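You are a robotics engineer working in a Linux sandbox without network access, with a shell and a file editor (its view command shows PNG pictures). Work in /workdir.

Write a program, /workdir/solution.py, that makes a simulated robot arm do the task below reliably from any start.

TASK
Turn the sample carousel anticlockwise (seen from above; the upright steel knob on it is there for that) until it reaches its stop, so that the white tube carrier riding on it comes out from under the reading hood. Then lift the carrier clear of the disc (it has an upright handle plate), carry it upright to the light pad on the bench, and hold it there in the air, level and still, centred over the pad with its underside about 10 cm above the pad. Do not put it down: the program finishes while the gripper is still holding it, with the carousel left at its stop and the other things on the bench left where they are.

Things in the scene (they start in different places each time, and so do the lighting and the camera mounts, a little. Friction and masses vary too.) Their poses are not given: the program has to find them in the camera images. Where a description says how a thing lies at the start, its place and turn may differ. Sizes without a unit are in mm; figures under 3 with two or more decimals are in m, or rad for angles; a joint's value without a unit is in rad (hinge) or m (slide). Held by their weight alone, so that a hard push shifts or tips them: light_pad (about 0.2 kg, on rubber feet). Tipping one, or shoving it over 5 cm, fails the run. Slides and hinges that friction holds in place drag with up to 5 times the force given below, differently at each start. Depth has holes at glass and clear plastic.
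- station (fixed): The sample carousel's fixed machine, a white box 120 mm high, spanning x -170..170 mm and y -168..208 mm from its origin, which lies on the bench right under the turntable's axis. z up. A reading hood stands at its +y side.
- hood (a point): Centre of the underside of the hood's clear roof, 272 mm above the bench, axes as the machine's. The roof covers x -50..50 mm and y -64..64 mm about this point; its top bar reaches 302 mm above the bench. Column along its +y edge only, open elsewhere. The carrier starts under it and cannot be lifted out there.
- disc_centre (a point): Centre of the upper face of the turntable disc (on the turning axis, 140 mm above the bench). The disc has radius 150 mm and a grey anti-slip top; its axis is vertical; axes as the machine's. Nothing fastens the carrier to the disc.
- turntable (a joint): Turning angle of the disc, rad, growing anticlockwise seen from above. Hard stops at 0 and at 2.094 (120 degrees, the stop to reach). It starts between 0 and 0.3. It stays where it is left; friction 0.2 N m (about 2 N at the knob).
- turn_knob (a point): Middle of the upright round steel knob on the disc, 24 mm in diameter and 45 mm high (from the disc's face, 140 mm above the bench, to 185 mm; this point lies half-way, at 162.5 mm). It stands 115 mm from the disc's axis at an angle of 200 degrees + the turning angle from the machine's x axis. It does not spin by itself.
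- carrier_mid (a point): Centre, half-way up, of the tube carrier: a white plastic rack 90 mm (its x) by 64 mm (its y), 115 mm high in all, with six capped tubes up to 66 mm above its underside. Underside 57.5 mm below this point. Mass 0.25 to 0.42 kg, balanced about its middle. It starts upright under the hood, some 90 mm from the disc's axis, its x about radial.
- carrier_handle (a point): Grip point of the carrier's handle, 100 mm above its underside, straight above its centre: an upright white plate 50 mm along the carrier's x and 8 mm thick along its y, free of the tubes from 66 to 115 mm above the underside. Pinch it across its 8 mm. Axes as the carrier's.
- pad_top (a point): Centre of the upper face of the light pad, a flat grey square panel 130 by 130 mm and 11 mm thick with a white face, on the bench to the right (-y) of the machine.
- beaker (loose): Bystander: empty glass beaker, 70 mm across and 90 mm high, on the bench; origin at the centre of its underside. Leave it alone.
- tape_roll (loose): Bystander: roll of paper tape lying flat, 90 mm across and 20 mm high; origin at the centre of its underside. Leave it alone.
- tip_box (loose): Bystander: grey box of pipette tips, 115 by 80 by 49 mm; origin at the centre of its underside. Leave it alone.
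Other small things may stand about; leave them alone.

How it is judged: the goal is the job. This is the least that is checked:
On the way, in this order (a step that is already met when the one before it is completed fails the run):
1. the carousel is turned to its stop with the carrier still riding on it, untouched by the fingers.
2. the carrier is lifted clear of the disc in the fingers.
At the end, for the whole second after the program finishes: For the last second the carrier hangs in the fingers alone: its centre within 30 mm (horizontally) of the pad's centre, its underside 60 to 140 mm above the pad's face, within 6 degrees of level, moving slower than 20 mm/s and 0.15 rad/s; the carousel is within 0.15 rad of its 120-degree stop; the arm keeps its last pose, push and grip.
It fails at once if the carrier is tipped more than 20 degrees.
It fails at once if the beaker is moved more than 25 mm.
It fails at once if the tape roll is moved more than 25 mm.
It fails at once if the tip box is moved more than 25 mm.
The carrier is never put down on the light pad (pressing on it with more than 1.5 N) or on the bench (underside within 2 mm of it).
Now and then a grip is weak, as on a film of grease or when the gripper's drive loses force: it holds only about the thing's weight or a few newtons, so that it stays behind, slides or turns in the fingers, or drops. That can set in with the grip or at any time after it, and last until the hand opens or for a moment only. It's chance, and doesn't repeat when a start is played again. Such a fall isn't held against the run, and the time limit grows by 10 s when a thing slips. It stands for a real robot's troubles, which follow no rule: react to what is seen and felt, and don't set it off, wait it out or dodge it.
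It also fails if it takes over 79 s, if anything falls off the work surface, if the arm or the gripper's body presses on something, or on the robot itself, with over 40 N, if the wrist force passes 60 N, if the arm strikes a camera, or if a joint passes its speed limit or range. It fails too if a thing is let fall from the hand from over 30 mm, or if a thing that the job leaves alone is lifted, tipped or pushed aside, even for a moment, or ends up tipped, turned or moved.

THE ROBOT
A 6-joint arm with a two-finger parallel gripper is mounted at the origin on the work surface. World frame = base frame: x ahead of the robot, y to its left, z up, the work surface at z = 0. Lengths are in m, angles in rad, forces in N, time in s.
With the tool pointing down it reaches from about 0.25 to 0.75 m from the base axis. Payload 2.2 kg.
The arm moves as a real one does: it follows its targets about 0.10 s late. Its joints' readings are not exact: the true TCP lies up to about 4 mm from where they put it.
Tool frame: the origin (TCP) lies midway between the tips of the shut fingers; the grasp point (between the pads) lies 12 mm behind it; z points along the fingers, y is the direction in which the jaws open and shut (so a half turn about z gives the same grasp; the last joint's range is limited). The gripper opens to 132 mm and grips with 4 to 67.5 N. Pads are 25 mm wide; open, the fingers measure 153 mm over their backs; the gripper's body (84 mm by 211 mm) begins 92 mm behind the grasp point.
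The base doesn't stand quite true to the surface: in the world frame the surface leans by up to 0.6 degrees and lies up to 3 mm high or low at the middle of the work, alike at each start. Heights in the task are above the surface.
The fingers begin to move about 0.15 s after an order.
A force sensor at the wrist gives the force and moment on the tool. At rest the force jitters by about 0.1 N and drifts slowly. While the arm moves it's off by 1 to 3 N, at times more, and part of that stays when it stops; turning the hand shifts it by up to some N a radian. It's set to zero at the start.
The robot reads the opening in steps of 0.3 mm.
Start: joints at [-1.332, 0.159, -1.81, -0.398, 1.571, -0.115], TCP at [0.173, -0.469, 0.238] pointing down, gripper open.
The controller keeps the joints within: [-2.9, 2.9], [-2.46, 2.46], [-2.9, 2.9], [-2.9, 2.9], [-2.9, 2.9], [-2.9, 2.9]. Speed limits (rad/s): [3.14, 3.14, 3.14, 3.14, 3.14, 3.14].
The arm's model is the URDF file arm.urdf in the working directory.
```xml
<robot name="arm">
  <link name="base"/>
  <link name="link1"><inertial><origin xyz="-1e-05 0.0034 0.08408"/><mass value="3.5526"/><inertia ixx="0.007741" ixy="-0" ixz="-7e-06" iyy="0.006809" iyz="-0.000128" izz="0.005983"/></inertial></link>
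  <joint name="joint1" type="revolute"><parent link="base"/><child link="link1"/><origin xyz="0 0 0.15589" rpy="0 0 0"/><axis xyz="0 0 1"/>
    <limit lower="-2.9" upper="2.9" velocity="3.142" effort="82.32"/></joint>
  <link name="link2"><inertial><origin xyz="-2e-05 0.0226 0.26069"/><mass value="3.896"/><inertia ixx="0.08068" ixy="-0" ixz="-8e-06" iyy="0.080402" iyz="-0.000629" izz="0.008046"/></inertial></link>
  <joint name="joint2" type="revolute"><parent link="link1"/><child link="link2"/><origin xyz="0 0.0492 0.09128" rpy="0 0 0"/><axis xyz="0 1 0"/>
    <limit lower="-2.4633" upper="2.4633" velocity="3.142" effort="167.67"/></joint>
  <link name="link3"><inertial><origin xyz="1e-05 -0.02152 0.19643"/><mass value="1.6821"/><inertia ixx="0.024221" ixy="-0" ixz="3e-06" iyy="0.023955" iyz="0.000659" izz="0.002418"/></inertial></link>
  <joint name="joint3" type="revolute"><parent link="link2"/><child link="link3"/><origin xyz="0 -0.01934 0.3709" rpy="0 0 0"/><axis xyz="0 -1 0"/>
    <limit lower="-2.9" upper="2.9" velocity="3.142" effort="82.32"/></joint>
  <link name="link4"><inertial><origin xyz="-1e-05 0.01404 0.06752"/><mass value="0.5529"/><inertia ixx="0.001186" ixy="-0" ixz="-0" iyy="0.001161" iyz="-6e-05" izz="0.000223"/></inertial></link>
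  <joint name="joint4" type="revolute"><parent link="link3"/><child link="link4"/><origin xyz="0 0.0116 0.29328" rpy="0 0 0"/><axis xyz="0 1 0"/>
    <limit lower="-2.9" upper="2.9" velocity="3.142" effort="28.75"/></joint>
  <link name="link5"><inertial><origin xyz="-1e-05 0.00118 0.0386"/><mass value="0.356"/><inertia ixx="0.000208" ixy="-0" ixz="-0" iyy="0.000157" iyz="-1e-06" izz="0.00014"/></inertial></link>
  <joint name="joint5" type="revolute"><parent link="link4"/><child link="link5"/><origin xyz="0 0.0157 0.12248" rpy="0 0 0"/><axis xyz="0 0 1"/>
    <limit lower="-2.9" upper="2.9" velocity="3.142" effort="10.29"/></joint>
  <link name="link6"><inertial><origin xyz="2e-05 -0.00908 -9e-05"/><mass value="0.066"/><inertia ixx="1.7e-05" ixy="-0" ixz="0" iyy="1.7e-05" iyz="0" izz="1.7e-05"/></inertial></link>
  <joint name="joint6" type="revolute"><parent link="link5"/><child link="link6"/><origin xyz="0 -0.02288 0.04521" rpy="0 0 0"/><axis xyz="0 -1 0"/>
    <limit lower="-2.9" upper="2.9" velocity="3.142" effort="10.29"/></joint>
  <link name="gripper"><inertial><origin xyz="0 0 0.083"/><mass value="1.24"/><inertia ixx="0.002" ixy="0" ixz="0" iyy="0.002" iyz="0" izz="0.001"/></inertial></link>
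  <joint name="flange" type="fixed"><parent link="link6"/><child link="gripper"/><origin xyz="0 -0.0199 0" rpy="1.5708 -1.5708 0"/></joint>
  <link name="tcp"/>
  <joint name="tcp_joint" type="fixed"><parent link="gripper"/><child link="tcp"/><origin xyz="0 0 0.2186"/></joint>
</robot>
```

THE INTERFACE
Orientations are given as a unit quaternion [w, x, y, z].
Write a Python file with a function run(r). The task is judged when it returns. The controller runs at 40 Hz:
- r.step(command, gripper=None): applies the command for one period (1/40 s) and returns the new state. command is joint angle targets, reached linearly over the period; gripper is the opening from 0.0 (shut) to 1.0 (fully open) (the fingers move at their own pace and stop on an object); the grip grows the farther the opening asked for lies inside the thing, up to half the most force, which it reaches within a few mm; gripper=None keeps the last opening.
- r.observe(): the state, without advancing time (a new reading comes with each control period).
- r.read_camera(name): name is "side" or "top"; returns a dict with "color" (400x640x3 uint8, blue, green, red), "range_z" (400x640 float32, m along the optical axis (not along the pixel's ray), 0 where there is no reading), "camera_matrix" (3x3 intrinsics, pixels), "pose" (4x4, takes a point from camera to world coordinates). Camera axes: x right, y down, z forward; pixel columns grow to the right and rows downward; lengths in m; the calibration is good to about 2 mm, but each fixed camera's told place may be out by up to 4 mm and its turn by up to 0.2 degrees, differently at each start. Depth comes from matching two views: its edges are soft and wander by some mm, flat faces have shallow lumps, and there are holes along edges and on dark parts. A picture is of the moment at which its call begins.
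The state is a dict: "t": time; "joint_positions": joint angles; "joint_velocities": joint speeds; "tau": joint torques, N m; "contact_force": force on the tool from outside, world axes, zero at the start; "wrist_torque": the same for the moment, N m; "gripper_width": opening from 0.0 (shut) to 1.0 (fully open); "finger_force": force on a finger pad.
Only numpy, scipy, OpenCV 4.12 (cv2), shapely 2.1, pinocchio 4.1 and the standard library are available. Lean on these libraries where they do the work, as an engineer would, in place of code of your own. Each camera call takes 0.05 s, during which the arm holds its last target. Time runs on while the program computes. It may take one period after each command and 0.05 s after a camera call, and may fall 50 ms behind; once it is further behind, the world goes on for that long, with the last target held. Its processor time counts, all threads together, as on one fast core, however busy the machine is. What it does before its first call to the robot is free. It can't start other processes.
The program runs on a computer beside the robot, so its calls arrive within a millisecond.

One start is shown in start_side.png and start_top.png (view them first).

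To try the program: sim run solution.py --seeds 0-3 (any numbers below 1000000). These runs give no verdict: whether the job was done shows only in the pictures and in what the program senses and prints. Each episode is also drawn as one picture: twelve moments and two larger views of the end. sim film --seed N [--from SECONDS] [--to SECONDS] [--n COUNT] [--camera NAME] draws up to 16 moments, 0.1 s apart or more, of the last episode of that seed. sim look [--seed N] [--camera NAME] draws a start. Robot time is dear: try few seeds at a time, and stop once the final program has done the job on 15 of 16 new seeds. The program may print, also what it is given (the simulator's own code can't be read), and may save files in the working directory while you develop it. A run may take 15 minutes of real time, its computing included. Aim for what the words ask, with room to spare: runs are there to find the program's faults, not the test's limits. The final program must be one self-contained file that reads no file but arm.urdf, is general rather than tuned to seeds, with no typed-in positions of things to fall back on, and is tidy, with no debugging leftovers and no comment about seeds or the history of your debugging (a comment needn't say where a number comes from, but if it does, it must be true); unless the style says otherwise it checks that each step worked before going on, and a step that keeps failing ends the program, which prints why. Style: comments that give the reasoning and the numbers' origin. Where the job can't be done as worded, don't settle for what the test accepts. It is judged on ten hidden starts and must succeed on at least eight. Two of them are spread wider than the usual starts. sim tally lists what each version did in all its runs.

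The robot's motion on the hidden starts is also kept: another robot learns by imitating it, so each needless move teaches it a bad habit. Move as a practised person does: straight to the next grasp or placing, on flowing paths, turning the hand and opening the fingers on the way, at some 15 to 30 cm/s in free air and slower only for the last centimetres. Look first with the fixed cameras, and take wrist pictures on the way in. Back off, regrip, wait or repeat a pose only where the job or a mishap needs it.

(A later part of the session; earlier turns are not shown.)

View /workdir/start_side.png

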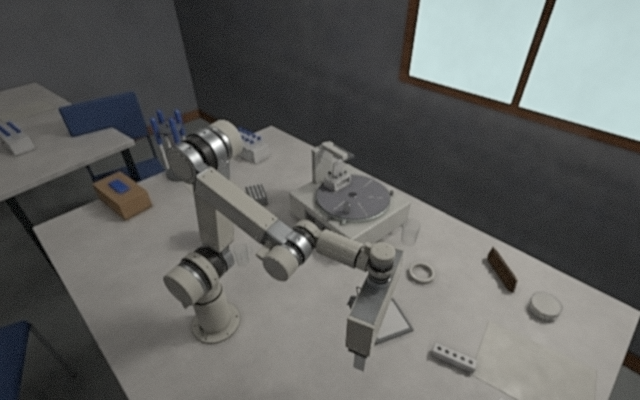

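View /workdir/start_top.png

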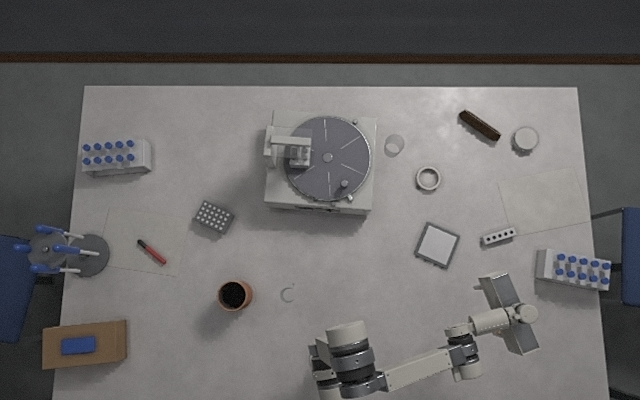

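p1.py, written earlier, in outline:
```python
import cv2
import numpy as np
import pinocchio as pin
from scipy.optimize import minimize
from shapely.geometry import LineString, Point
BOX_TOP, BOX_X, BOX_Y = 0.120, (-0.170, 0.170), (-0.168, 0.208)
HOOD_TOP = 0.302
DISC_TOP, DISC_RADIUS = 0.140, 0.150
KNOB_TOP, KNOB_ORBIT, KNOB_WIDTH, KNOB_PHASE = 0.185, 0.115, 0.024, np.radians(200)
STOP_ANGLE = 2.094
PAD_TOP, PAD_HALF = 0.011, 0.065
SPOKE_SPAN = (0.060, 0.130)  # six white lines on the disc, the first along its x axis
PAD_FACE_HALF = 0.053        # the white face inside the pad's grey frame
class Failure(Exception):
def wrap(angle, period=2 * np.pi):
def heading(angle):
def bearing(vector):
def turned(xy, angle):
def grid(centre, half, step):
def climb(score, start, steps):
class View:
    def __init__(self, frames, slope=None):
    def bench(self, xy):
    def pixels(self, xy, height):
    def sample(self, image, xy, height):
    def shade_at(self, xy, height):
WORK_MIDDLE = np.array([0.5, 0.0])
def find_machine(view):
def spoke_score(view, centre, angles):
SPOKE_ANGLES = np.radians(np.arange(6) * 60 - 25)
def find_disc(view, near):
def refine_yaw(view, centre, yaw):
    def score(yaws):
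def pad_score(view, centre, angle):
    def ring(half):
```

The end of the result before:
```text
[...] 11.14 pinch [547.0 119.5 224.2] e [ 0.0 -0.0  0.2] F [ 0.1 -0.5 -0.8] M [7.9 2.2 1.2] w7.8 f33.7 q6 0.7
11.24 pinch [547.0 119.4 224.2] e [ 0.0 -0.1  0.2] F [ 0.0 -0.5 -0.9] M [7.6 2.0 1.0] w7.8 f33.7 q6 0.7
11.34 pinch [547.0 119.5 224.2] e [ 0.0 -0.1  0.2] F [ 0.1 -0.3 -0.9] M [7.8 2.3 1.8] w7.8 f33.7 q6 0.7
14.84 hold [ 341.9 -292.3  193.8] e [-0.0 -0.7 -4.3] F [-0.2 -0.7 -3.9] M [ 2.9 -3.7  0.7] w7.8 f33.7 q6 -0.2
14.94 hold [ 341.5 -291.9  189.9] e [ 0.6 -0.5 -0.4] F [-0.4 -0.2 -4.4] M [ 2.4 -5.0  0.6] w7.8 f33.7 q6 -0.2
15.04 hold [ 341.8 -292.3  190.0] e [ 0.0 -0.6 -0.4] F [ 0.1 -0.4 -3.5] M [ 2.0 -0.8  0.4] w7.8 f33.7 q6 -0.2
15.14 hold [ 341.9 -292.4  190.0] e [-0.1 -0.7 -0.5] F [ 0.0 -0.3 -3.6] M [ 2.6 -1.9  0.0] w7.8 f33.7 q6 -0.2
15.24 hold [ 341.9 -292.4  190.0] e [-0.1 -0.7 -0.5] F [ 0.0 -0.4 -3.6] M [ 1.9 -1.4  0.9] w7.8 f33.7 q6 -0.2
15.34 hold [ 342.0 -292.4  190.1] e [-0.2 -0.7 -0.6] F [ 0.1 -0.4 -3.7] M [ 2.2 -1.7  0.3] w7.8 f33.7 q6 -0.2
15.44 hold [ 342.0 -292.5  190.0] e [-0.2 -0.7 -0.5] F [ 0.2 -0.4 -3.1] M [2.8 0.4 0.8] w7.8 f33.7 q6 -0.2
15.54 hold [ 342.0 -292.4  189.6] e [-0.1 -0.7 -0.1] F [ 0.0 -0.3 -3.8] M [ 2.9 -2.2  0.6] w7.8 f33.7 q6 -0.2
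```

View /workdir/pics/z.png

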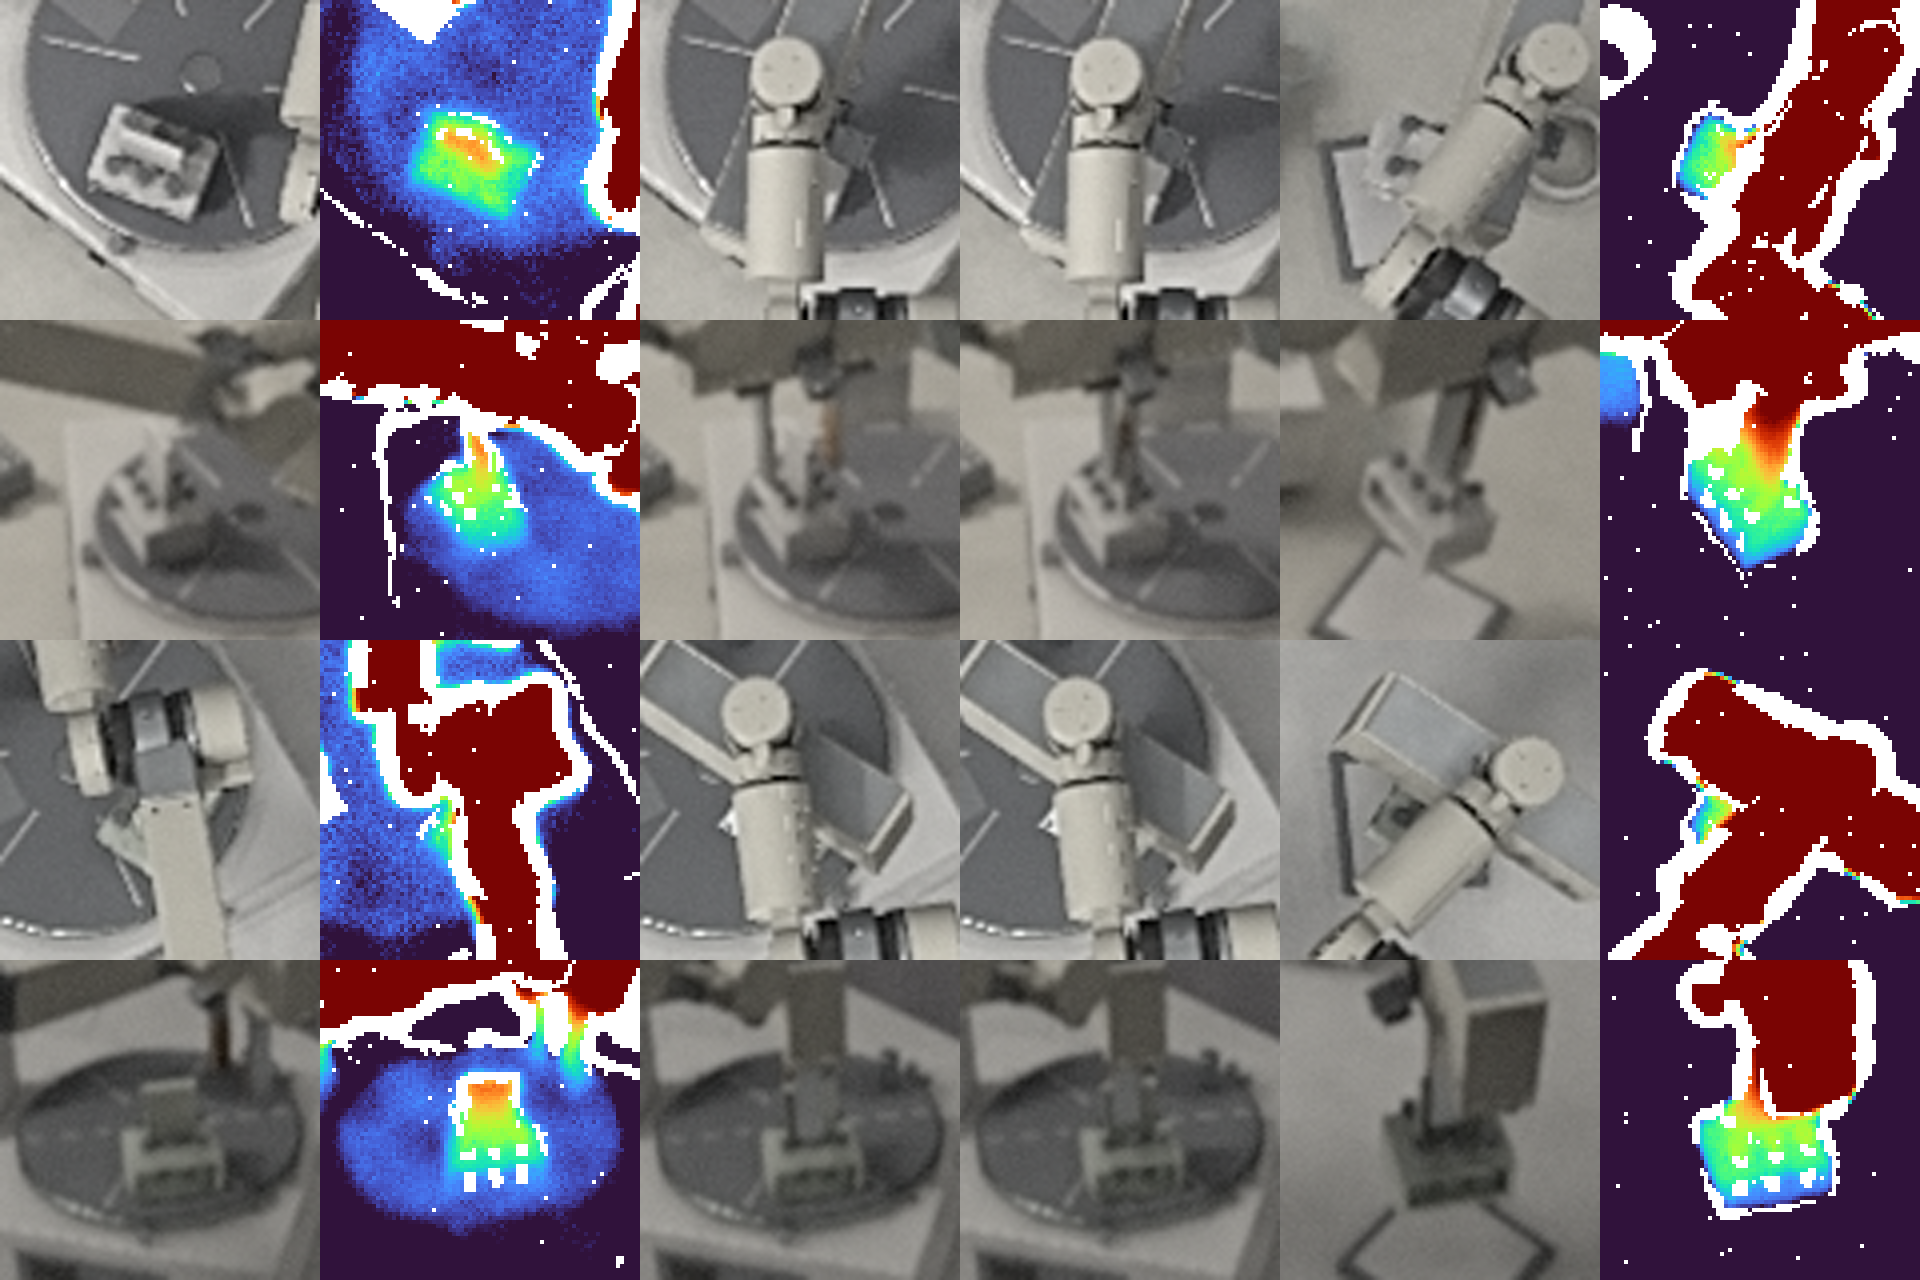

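```bash
cd /workdir; cat > c1.py <<'E'
from p1 import *
import itertools
from scipy.spatial.transform import Rotation
def box_edges(low, high):
    """ends and the normals of two faces"""
    out=[]
    for axis in range(3):
        a,b=(axis+1)%3,(axis+2)%3
        for i,j in itertools.product((0,1),repeat=2):
            ends=np.array([low,high],float);ends[:,a]=(low,high)[i][a];ends[:,b]=(low,high)[j][b]
            out.append([*ends,np.eye(3)[a]*(2*i-1),np.eye(3)[b]*(2*j-1)])
    return np.array(out)
def model(H):
    h=box_edges([-.025,-.004,.066],[.025,.004,.115]);h=h[h[:,1,2]>.1]
    return np.vstack([box_edges([-.045,-.032,0],[.045,.032,H]),h])
def outline(view,E,pose):
    x,y,h,yaw,tilt=pose
    E=E@Rotation.from_euler('yz',[tilt,yaw]).as_matrix().T
    E=E[(E[:,2:]@(view.pose[:3,3]-[x,y,h])).max(1)>0]
    u=np.linspace(.05,.95,12)[:,None]
    P=E[:,None,0]*(1-u)+E[:,None,1]*u+[x,y,h]
    return P
class Fit:
    def __init__(s,view,E,top):
        s.v=view;s.E=E
        hid=cv2.dilate((view.height>top).astype('u1'),np.ones((5,5),'u1'))>0
        s.g=[np.where(hid,0,cv2.Scharr(view.shade,-1,*d,scale=1/32)) for d in((1,0),(0,1))]
    def score(s,pose,shifts=np.zeros((1,2))):
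        P=outline(s.v,s.E,pose)
        uv=s.v.pixels(P[...,:2],P[...,2]);d=uv[:,-1]-uv[:,0];L=np.linalg.norm(d,axis=1);d/=L[:,None]+1e-6
        gx,gy=(s.v.sample(g,P[...,:2]+shifts[:,None,None],P[...,2]) for g in s.g)
        across=gx*d[:,1:]-gy*d[:,:1]
        return np.abs(np.tanh(across/.15).mean(-1))@L/L.sum()
def draw(v,f,E,pose,k=8):
    P=outline(v,E,pose);u,w=v.pixels(np.array(pose[:2]),pose[2]+.05).astype(int)
    im=np.clip(cv2.resize(f['color'][w-25:w+25,u-25:u+25],None,fx=k,fy=k,interpolation=cv2.INTER_CUBIC)*1.4-30,0,255).astype('u1')
    uv=(v.pixels(P[...,:2],P[...,2])-[u-25,w-25]+.5)*k-.5
    cv2.polylines(im,list(uv[:,[0,-1]].astype('i4')),False,(0,0,255));return im
def search(F,p0,half,yaws):
    sh=grid(np.zeros(2),half,.002).reshape(-1,2)
    S=np.array([F.score(p0+[0,0,0,a,0],sh) for a in yaws]);i,j=np.unravel_index(S.argmax(),S.shape)
    p,sc=climb(lambda p:F.score(p0+[p[0],p[1],0,p[2],0])[0],np.r_[sh[j],yaws[i]],[.001,.001,.02])
    return p0+[p[0],p[1],0,p[2],0],sc
if __name__=='__main__':
    import pickle,time,p1
    p1.print=lambda *a:0
    np.set_printoptions(precision=1,suppress=True)
    D=[pickle.load(open(f'data/s{i}.pkl','rb')) for i in range(8)]
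    R=[pickle.load(open(f'data/r{k}.pkl','rb'))[1] for k in('2480590','2329966')]
    for H in(.034,.038,.046,.05,.042):
        E=model(H);ims=[];tot=[]
        for d in D:
            v=View(d['top'][:2]);c,yaw=find_machine(v);c,a=find_disc(v,c);yaw=refine_yaw(v,c,yaw)
            p,sc=search(Fit(v,E,.28),np.r_[c+turned([0,.09],yaw),.14,yaw,0],.016,np.radians(np.arange(-21,22,3)))
            if H==.042:print(turned(p[:2]-c,-yaw)*1e3,np.degrees(p[3:4]-yaw),sc)
            ims.append(draw(v,d['top'][0],E,p));tot.append(sc)
        for P in R:
            for i,j in((2,2),(2,3),(4,3),(5,3)):
                v=View([P[i][j]]);t=P[max(i,3)][1]
                p0=np.r_[t[:2],t[2]-.082-v.bench(t[:2]),t[3]+np.pi/2,0]
                p,sc=search(Fit(v,E,p0[2]+.14),p0,.024,np.radians(np.arange(-21,22,3)))
                if H==.042:print((p-p0)[:2]*1e3,np.degrees((p-p0)[3:4]),sc)
                ims.append(draw(v,P[i][j],E,p));tot.append(sc)
        print(H,np.mean(tot[:8]),np.mean(tot[8:]))
    cv2.imwrite('pics/z.png',np.vstack([np.hstack(ims[i:i+4]) for i in range(0,16,4)]))
E
python3 c1.py
```

View /workdir/pics/z.png

```text
Traceback (most recent call last):
  File "/workdir/c1.py", line 56, in <module>
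    ims.append(draw(v,d['top'][0],E,p));tot.append(sc)
               ~~~~^^^^^^^^^^^^^^^^^^^
  File "/workdir/c1.py", line 38, in draw
    cv2.polylines(im,list(uv[:,[0,-1]].astype('i4')),False,(0,0,255));return im
    ~~~~~~~~~~~~~^^^^^^^^^^^^^^^^^^^^^^^^^^^^^^^^^^^^^^^^^^^^^^^^^^^^
cv2.error: OpenCV(4.12.0) /io/opencv/modules/imgproc/src/drawing.cpp:2458: error: (-215:Assertion failed) p.checkVector(2, CV_32S) >= 0 in function 'polylines'
```

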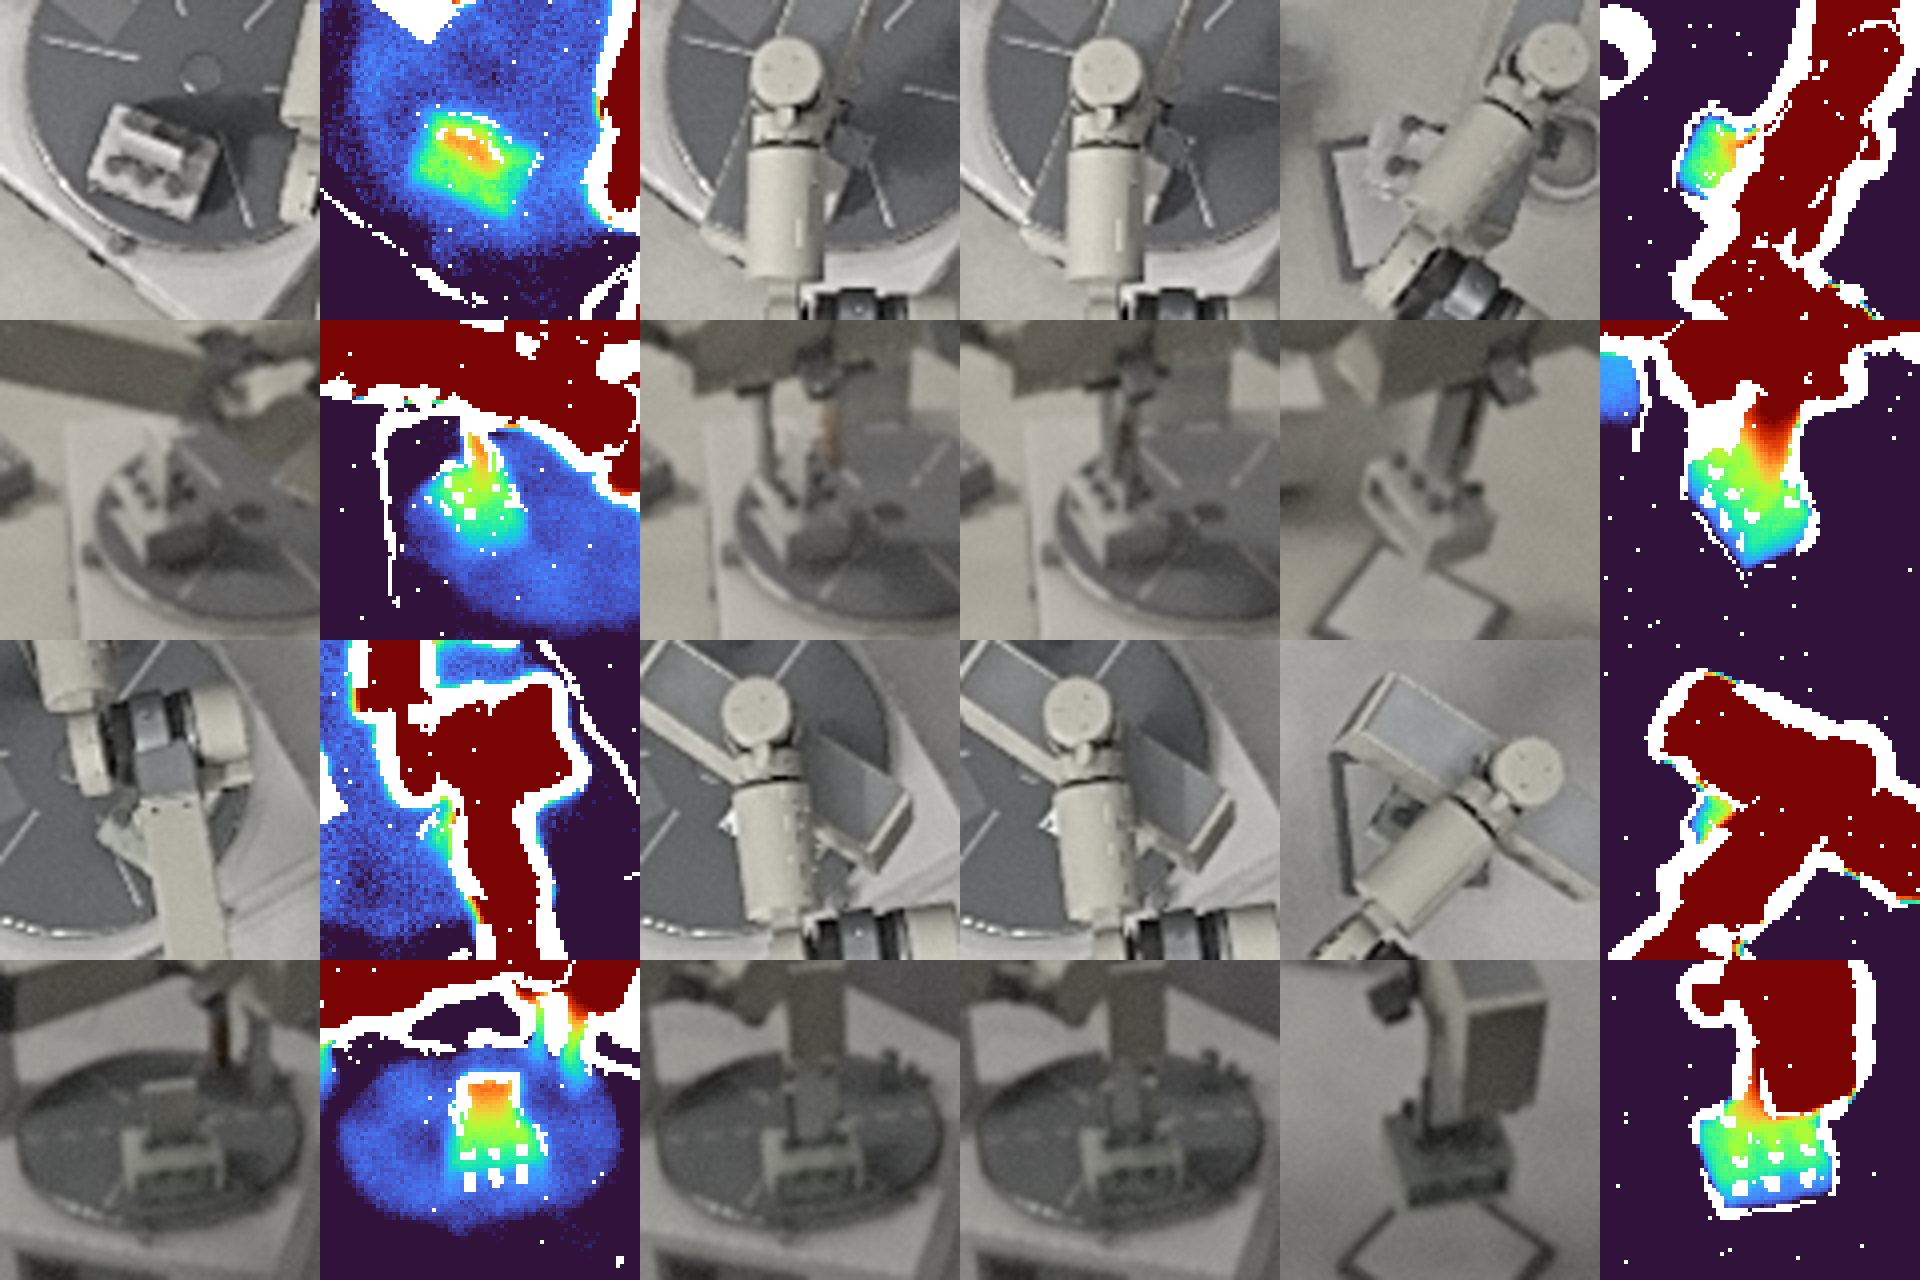

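```bash
cd /workdir; sed -i "s/uv\[:,\[0,-1\]\].astype('i4')/uv[:,[0,-1]].astype('i4',order='C')/" c1.py; python3 c1.py
```

View /workdir/pics/z.png

```text
0.034 0.5187938213348389 0.44894571974873543
0.038 0.5154836773872375 0.44834000058472157
0.046 0.49932391196489334 0.43600972183048725
0.05 0.48809415102005005 0.4323587715625763
[ 6.6 90.8] [-2.7] 0.5670148134231567
[ 0.6 90.7] [-1.9] 0.4698100686073303
[ 4.8 84.6] [-4.3] 0.4894968271255493
[-2.4 89. ] [4.3] 0.49354231357574463
[ 0.9 90.6] [2.6] 0.48945245146751404
[-0.2 87.2] [-6.8] 0.5704737901687622
[ 3.8 88.4] [-2.1] 0.47997143864631653
[ 6.8 85.1] [6.5] 0.5134963989257812
[6.8 9.2] [-0.8] 0.8365492820739746
[1.5 6.6] [-1.] 0.4402681589126587
[-3.5  4.2] [-2.2] 0.4167291820049286
[9.  8.5] [-3.4] 0.35657909512519836
[-2.2  6.1] [-0.9] 0.2264089584350586
[ 2.6 -3.9] [-2.8] 0.46555712819099426
[-0.8 -9.7] [2.1] 0.39033111929893494
[ 8.3 -1. ] [3.2] 0.38846972584724426
0.042 0.5091572627425194 0.44011158123612404
```

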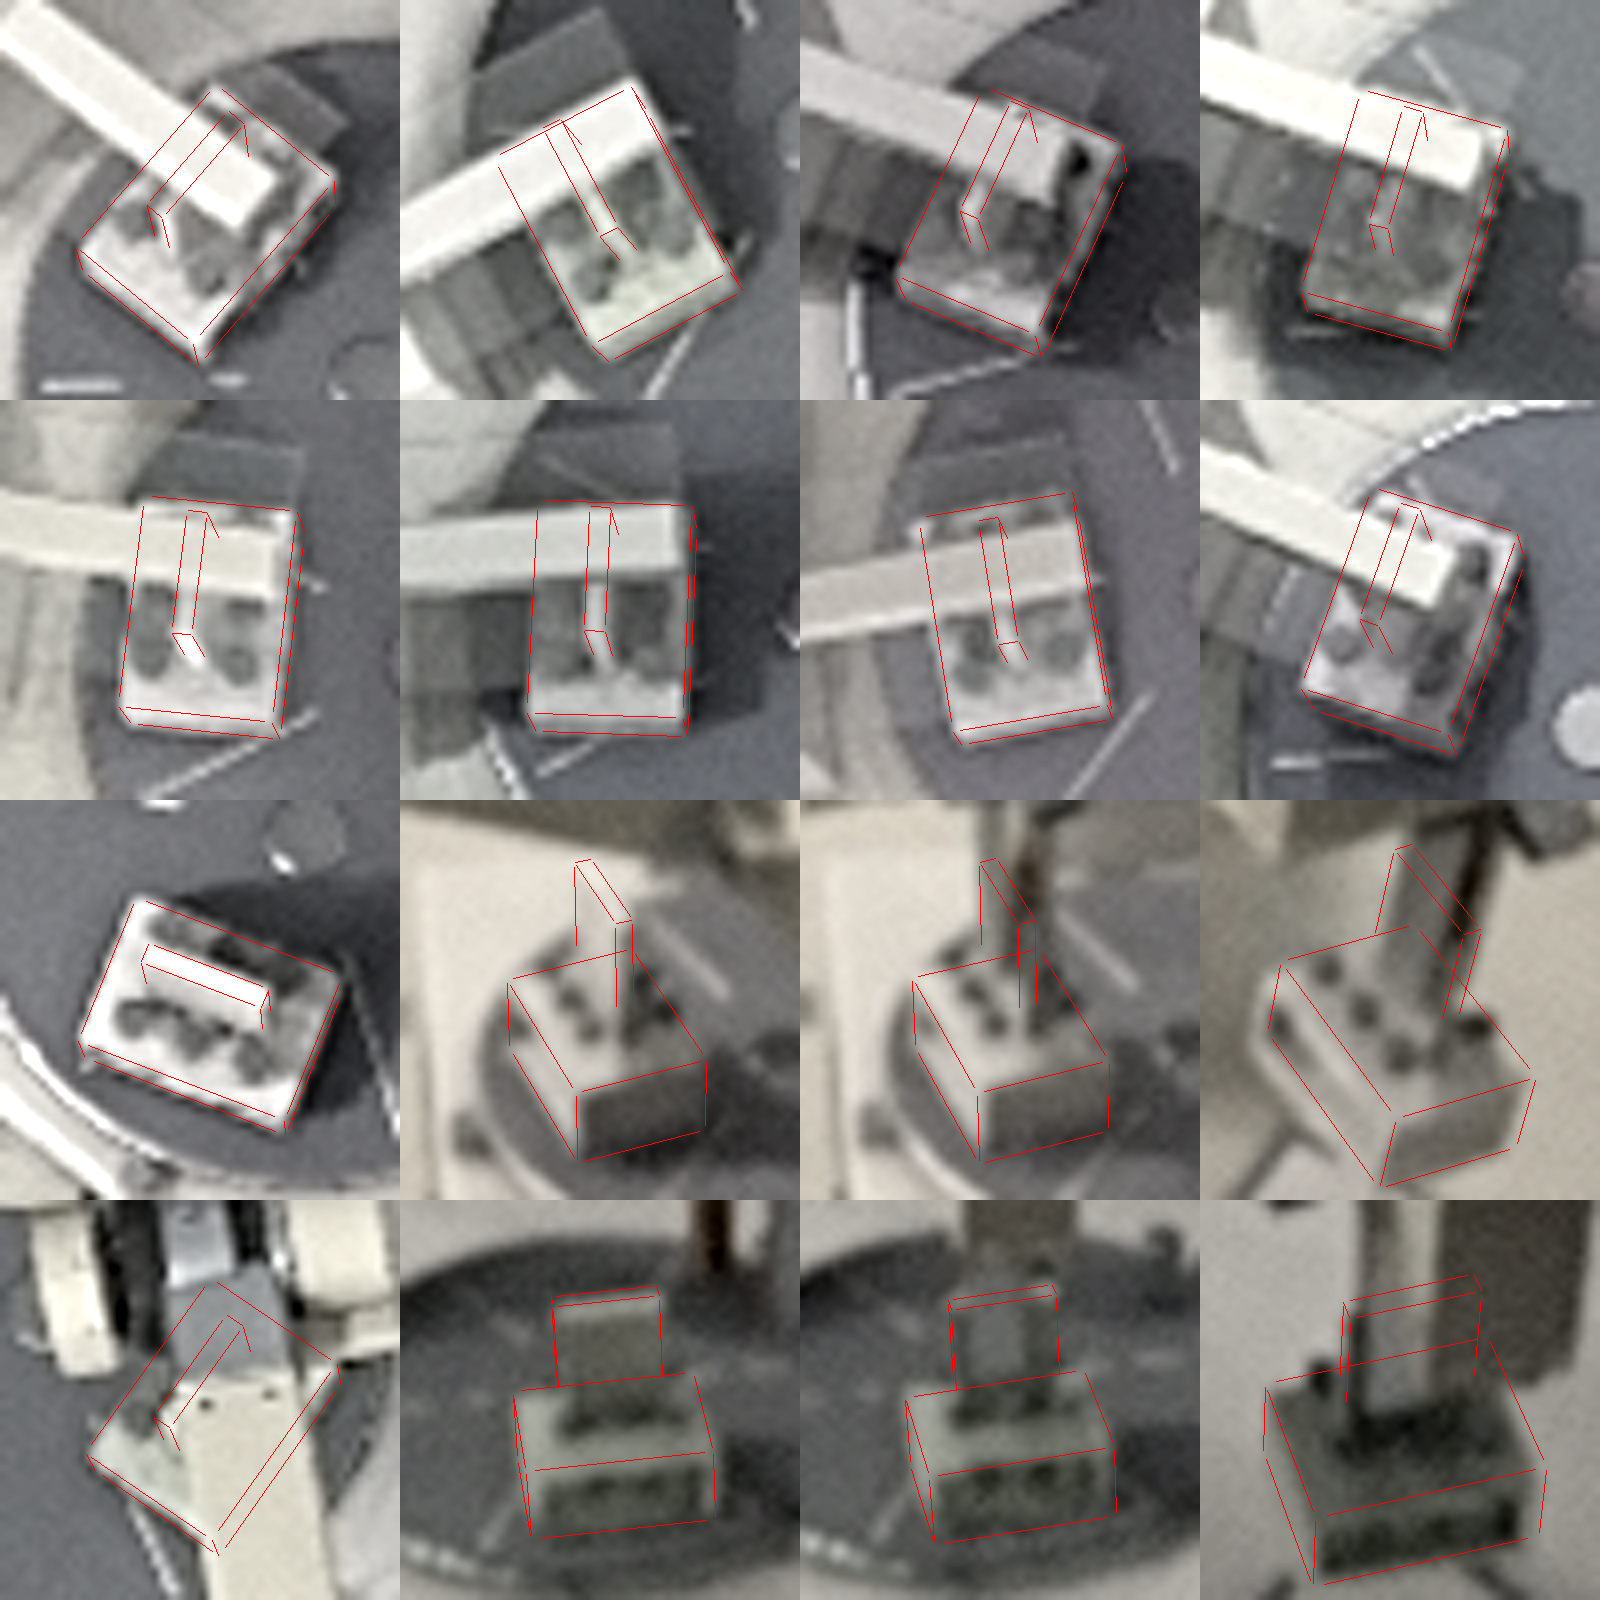

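```bash
cd /workdir; cat > t3.py <<'E'
from c1 import *
import pickle,p1
from scipy.optimize import least_squares
np.set_printoptions(precision=3,suppress=True)
p1.print=lambda *a:0
for k in('2480590','2329966'):
    L,P=pickle.load(open(f'data/r{k}.pkl','rb'))
    v=View([P[0][2]]);c,yaw=find_machine(v);c,a=find_disc(v,c);yaw=refine_yaw(v,c,yaw)
    for p in P:
        w=View([p[2]],v.slope);an=np.arange(-.4,.6,.003);s=spoke_score(w,c,an+yaw+KNOB_PHASE);t=an[s.argmax()]
        if p[0] not in('','close'): t+=STOP_ANGLE
        ka=t+yaw+KNOB_PHASE
        print(p[0],'turn %.3f score %.3f'%(t,s.max()),'tcp-knob r,t',turned(p[1][:2]-c-.115*heading(ka),-ka)*1e3,np.degrees(ka))
    X=np.array([s['pose'][:2] for s in L if s['tag']=='turn'])
    f=least_squares(lambda p:np.linalg.norm(X-p[:2],axis=1)-p[2],[*c,.115]);print((f.x-[*c,0])*1e3,f.fun.std()*1e3)
E
python3 t3.py
```

```text
 turn 0.236 score 0.217 tcp-knob r,t [272.247 515.193] 175.86376563500934
close turn 0.212 score 0.186 tcp-knob r,t [-0.142  3.29 ] 174.48866692669537
open turn 2.087 score 0.194 tcp-knob r,t [ 0.704 -2.357] 281.91825351372466
over turn 2.087 score 0.199 tcp-knob r,t [-162.82   -80.645] 281.91825351372466
pinch turn 2.087 score 0.197 tcp-knob r,t [-162.668  -80.842] 281.91825351372466
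hold turn 2.084 score 0.319 tcp-knob r,t [ 257.119 -105.945] 281.7463661751854
[ -1.215  -2.262 113.481] 0.14672346225538282
 turn 0.077 score 0.233 tcp-knob r,t [676.199  51.364] 233.77481594657962
close turn 0.005 score 0.124 tcp-knob r,t [-0.287  9.834] 229.6495198216377
open turn 2.078 score 0.149 tcp-knob r,t [-0.57  -0.692] 348.42367075225735
over turn 2.078 score 0.095 tcp-knob r,t [-150.34  -88.68] 348.42367075225735
pinch turn 2.075 score 0.093 tcp-knob r,t [-149.739  -89.54 ] 348.2517834137181
hold turn 2.078 score 0.252 tcp-knob r,t [-268.227 -534.091] 348.42367075225735
[  6.197  -9.477 111.415] 0.04674218291380948
```

```bash
cd /workdir; cat > t4.py <<'E'
from c1 import *
import pickle,p1
ims=[]
E=box_edges([-.1055,-.042,.104],[.1055,.042,.19])
for k,o in(('2480590',[-.0012,-.0023]),('2329966',[.0062,-.0095])):
    L,P=pickle.load(open(f'data/r{k}.pkl','rb'))
    for j in(2,3):
      for p in P[:3]:
        f=p[j];v=View([f]);t=p[1];xy=t[:2]-(o if j==2 else 0);pose=[*xy,t[2]-v.bench(xy),t[3],0];k=5
        Q=outline(v,E,pose);u,w=v.pixels(xy,pose[2]+.14).astype(int)
        im=cv2.resize(f['color'][w-50:w+50,u-55:u+55],None,fx=k,fy=k,interpolation=cv2.INTER_CUBIC)
        uv=(v.pixels(Q[...,:2],Q[...,2])-[u-55,w-50]+.5)*k-.5
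        cv2.polylines(im,list(uv[:,[0,-1]].astype('i4',order='C')),False,(0,0,255));ims.append(im)
cv2.imwrite('pics/z.png',np.vstack([np.hstack(ims[i:i+3]) for i in range(0,12,3)]))
E
python3 t4.py
```

View /workdir/pics/z.png

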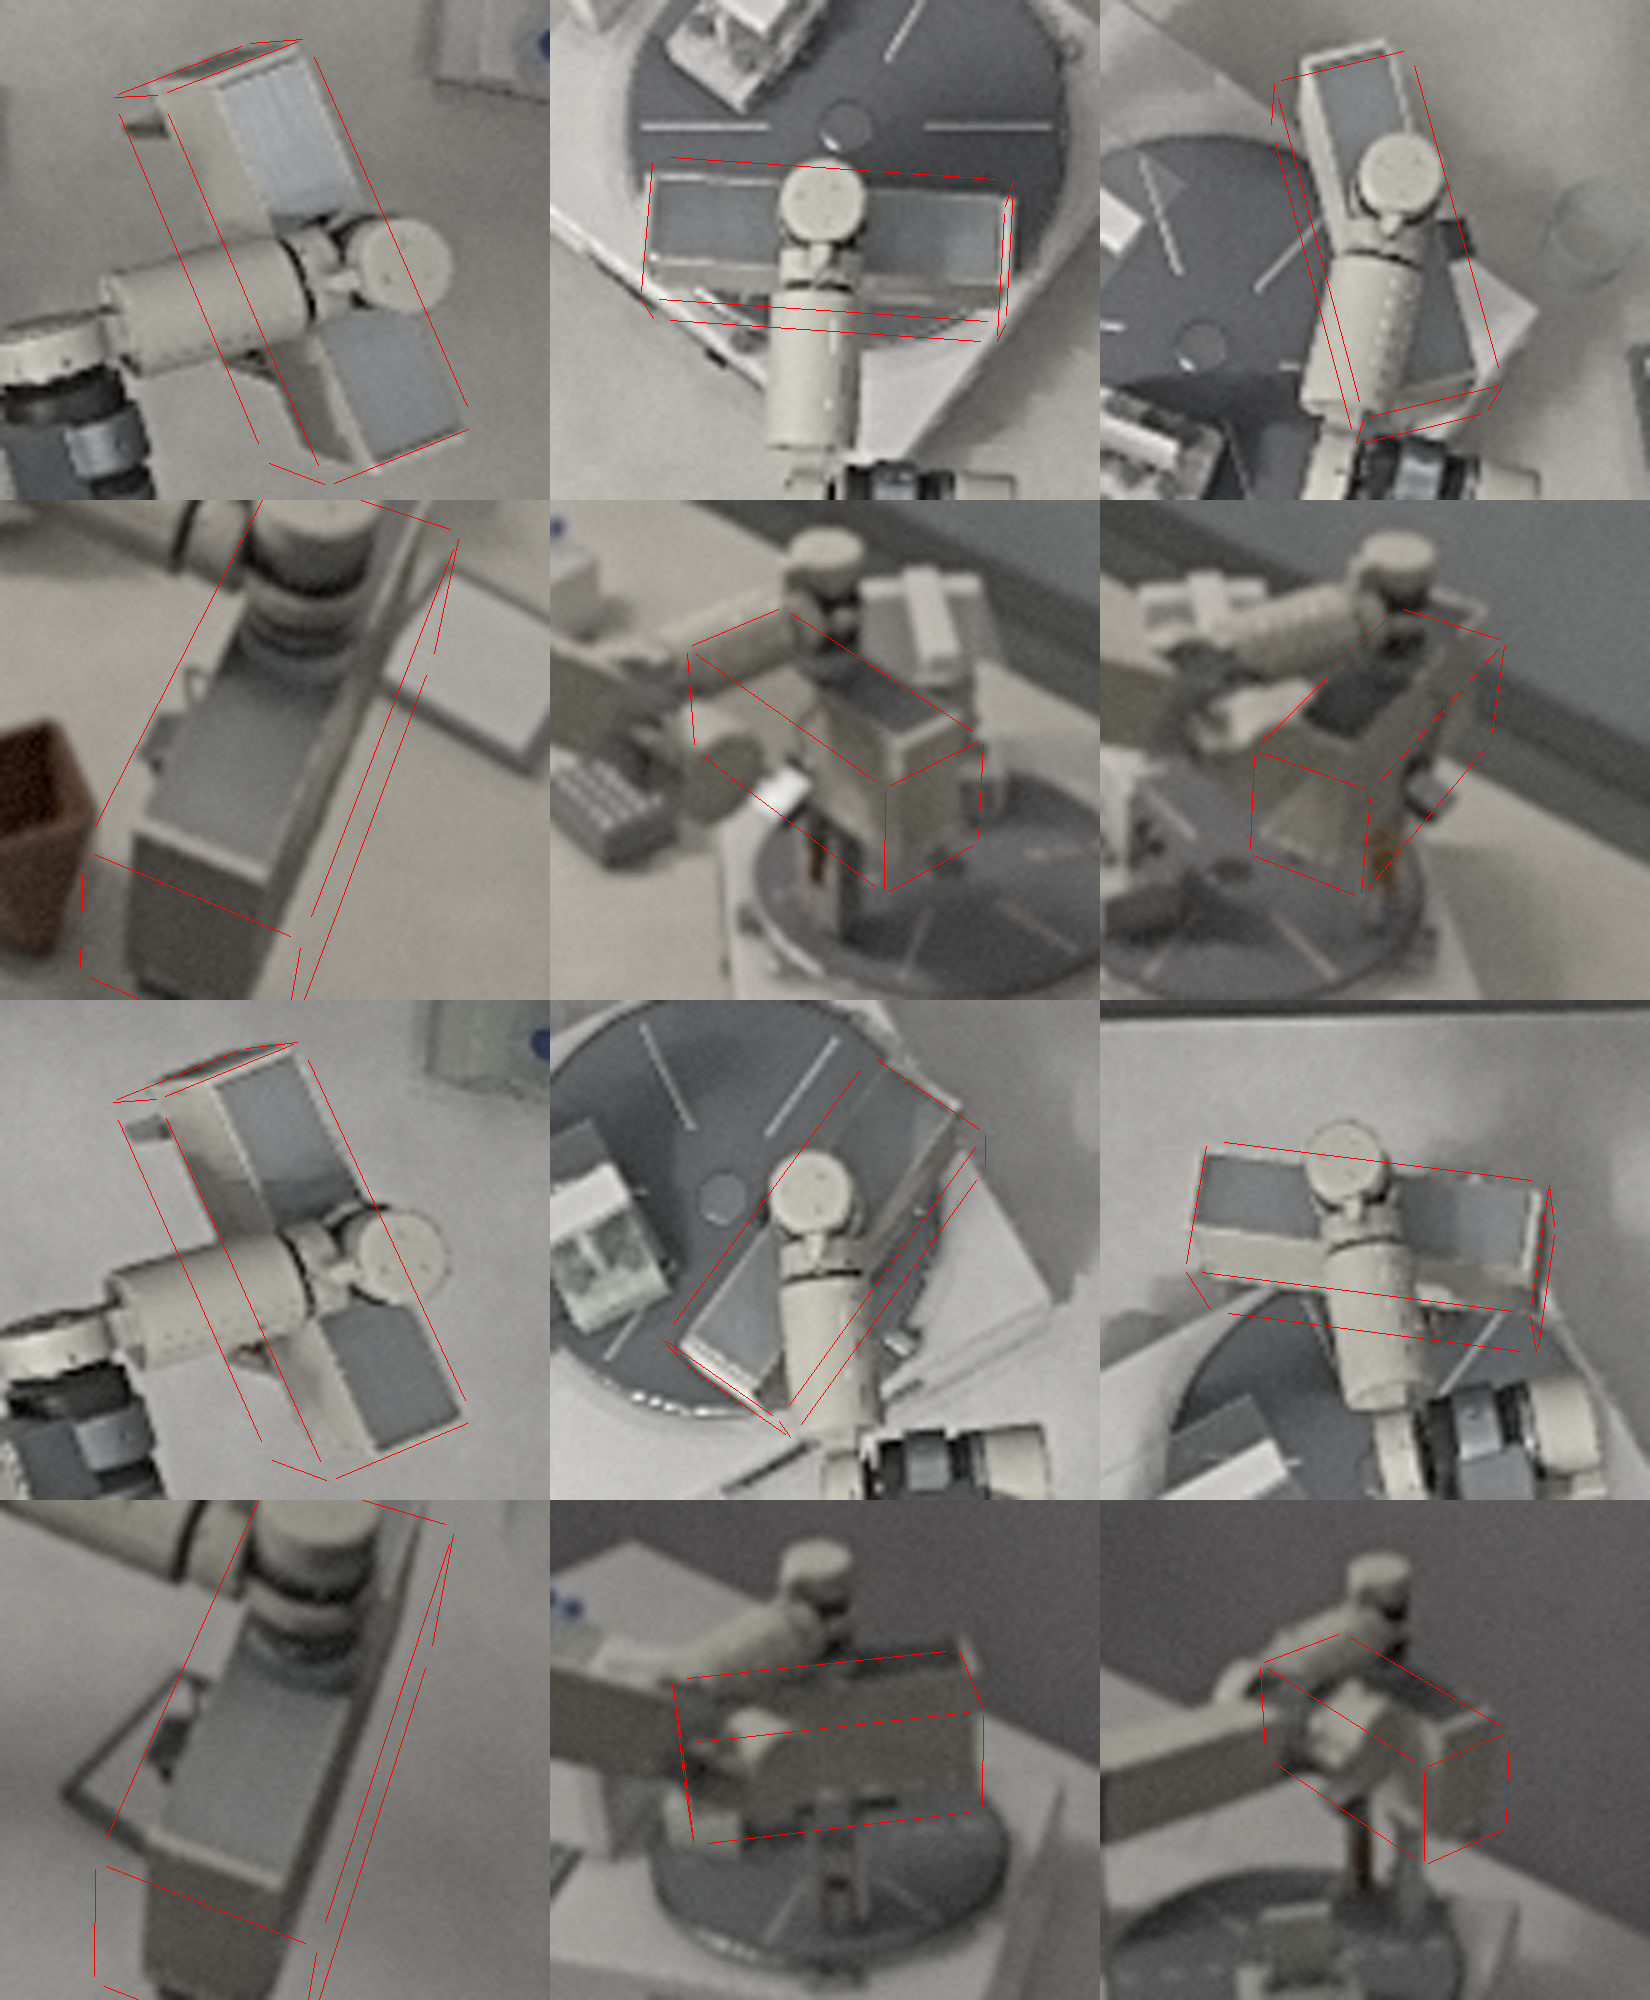

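```bash
cd /workdir; cat > t5.py <<'E'
from c1 import *
import pickle,p1
np.set_printoptions(precision=1,suppress=True,linewidth=200)
o=heading(np.linspace(0,2*np.pi,48,endpoint=False))
def sc(v,c,R,h):
    a,b=(v.shade_at(c[...,None,:]+(R+d)*o,h) for d in(-.0015,.0015))
    return np.tanh((a-b)/.15).mean(-1)
for H in(.265,.275,.285):
  print(H)
  for k,off in(('2480590',[-.0012,-.0023]),('2329966',[.0062,-.0095])):
    L,P=pickle.load(open(f'data/r{k}.pkl','rb'));out=[]
    for p in P:
        v=View([p[2]]);t=p[1];h=t[2]+H-v.bench(t[:2]);G=grid(t[:2],.02,.001).reshape(-1,2)
        c=G[sc(v,G,.022,h).argmax()];f,s=climb(lambda p:sc(v,p[:2],p[2],h),np.r_[c,.022],[.001]*3)
        out.append(np.r_[t[:2]-f[:2],f[2],s/10]*1e3)
    print(np.array(off)*1e3,*out)
E
python3 t5.py
```

```text
0.265
[-1.2 -2.3] [-2.8 12.7 22.4 79.1] [-10.7  -4.7  22.9  97.8] [-15.1  -0.8  22.7  88.8] [-12.8  -5.1  22.8  95.6] [-12.6  -5.4  22.6  95.6] [-14.    6.9  22.   76.3]
[ 6.2 -9.5] [ 2.8  5.1 21.4 68.7] [ -3.7 -13.1  23.1  95.9] [ -8.  -15.   21.4  65.4] [ -5.9 -13.   22.8  91.8] [ -5.5 -12.2  22.8  90.9] [-1.2 -0.8 22.  81.6]
0.275
[-1.2 -2.3] [-3.2  8.5 22.1 79.3] [-8.7 -4.8 22.7 97.8] [-12.1  -1.7  22.6  88.9] [-10.5  -4.7  22.7  95.6] [-10.3  -5.1  22.4  95.7] [-11.3   3.8  21.8  76.6]
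[ 6.2 -9.5] [ 2.3  1.1 21.1 69. ] [ -1.6 -12.3  23.   96. ] [ -4.  -13.6  21.2  65.6] [ -3.2 -12.   22.8  91.9] [ -3.1 -11.2  22.7  91.1] [-0.4 -3.2 21.9 81.7]
0.285
[-1.2 -2.3] [-3.8  4.3 21.9 79.6] [-6.8 -4.4 22.5 97.8] [-9.2 -2.5 22.4 89.1] [-8.2 -4.5 22.4 95.7] [-8.  -4.5 22.2 95.8] [-8.5  0.5 21.6 76.7]
[ 6.2 -9.5] [ 2.4 -5.6 22.5 64.3] [  1.  -11.6  22.6  96. ] [  3.6 -11.6  22.4  63.2] [ -0.6 -11.   22.5  92. ] [ -0.6 -10.4  22.5  91.2] [ 0.5 -5.7 21.8 82. ]
```

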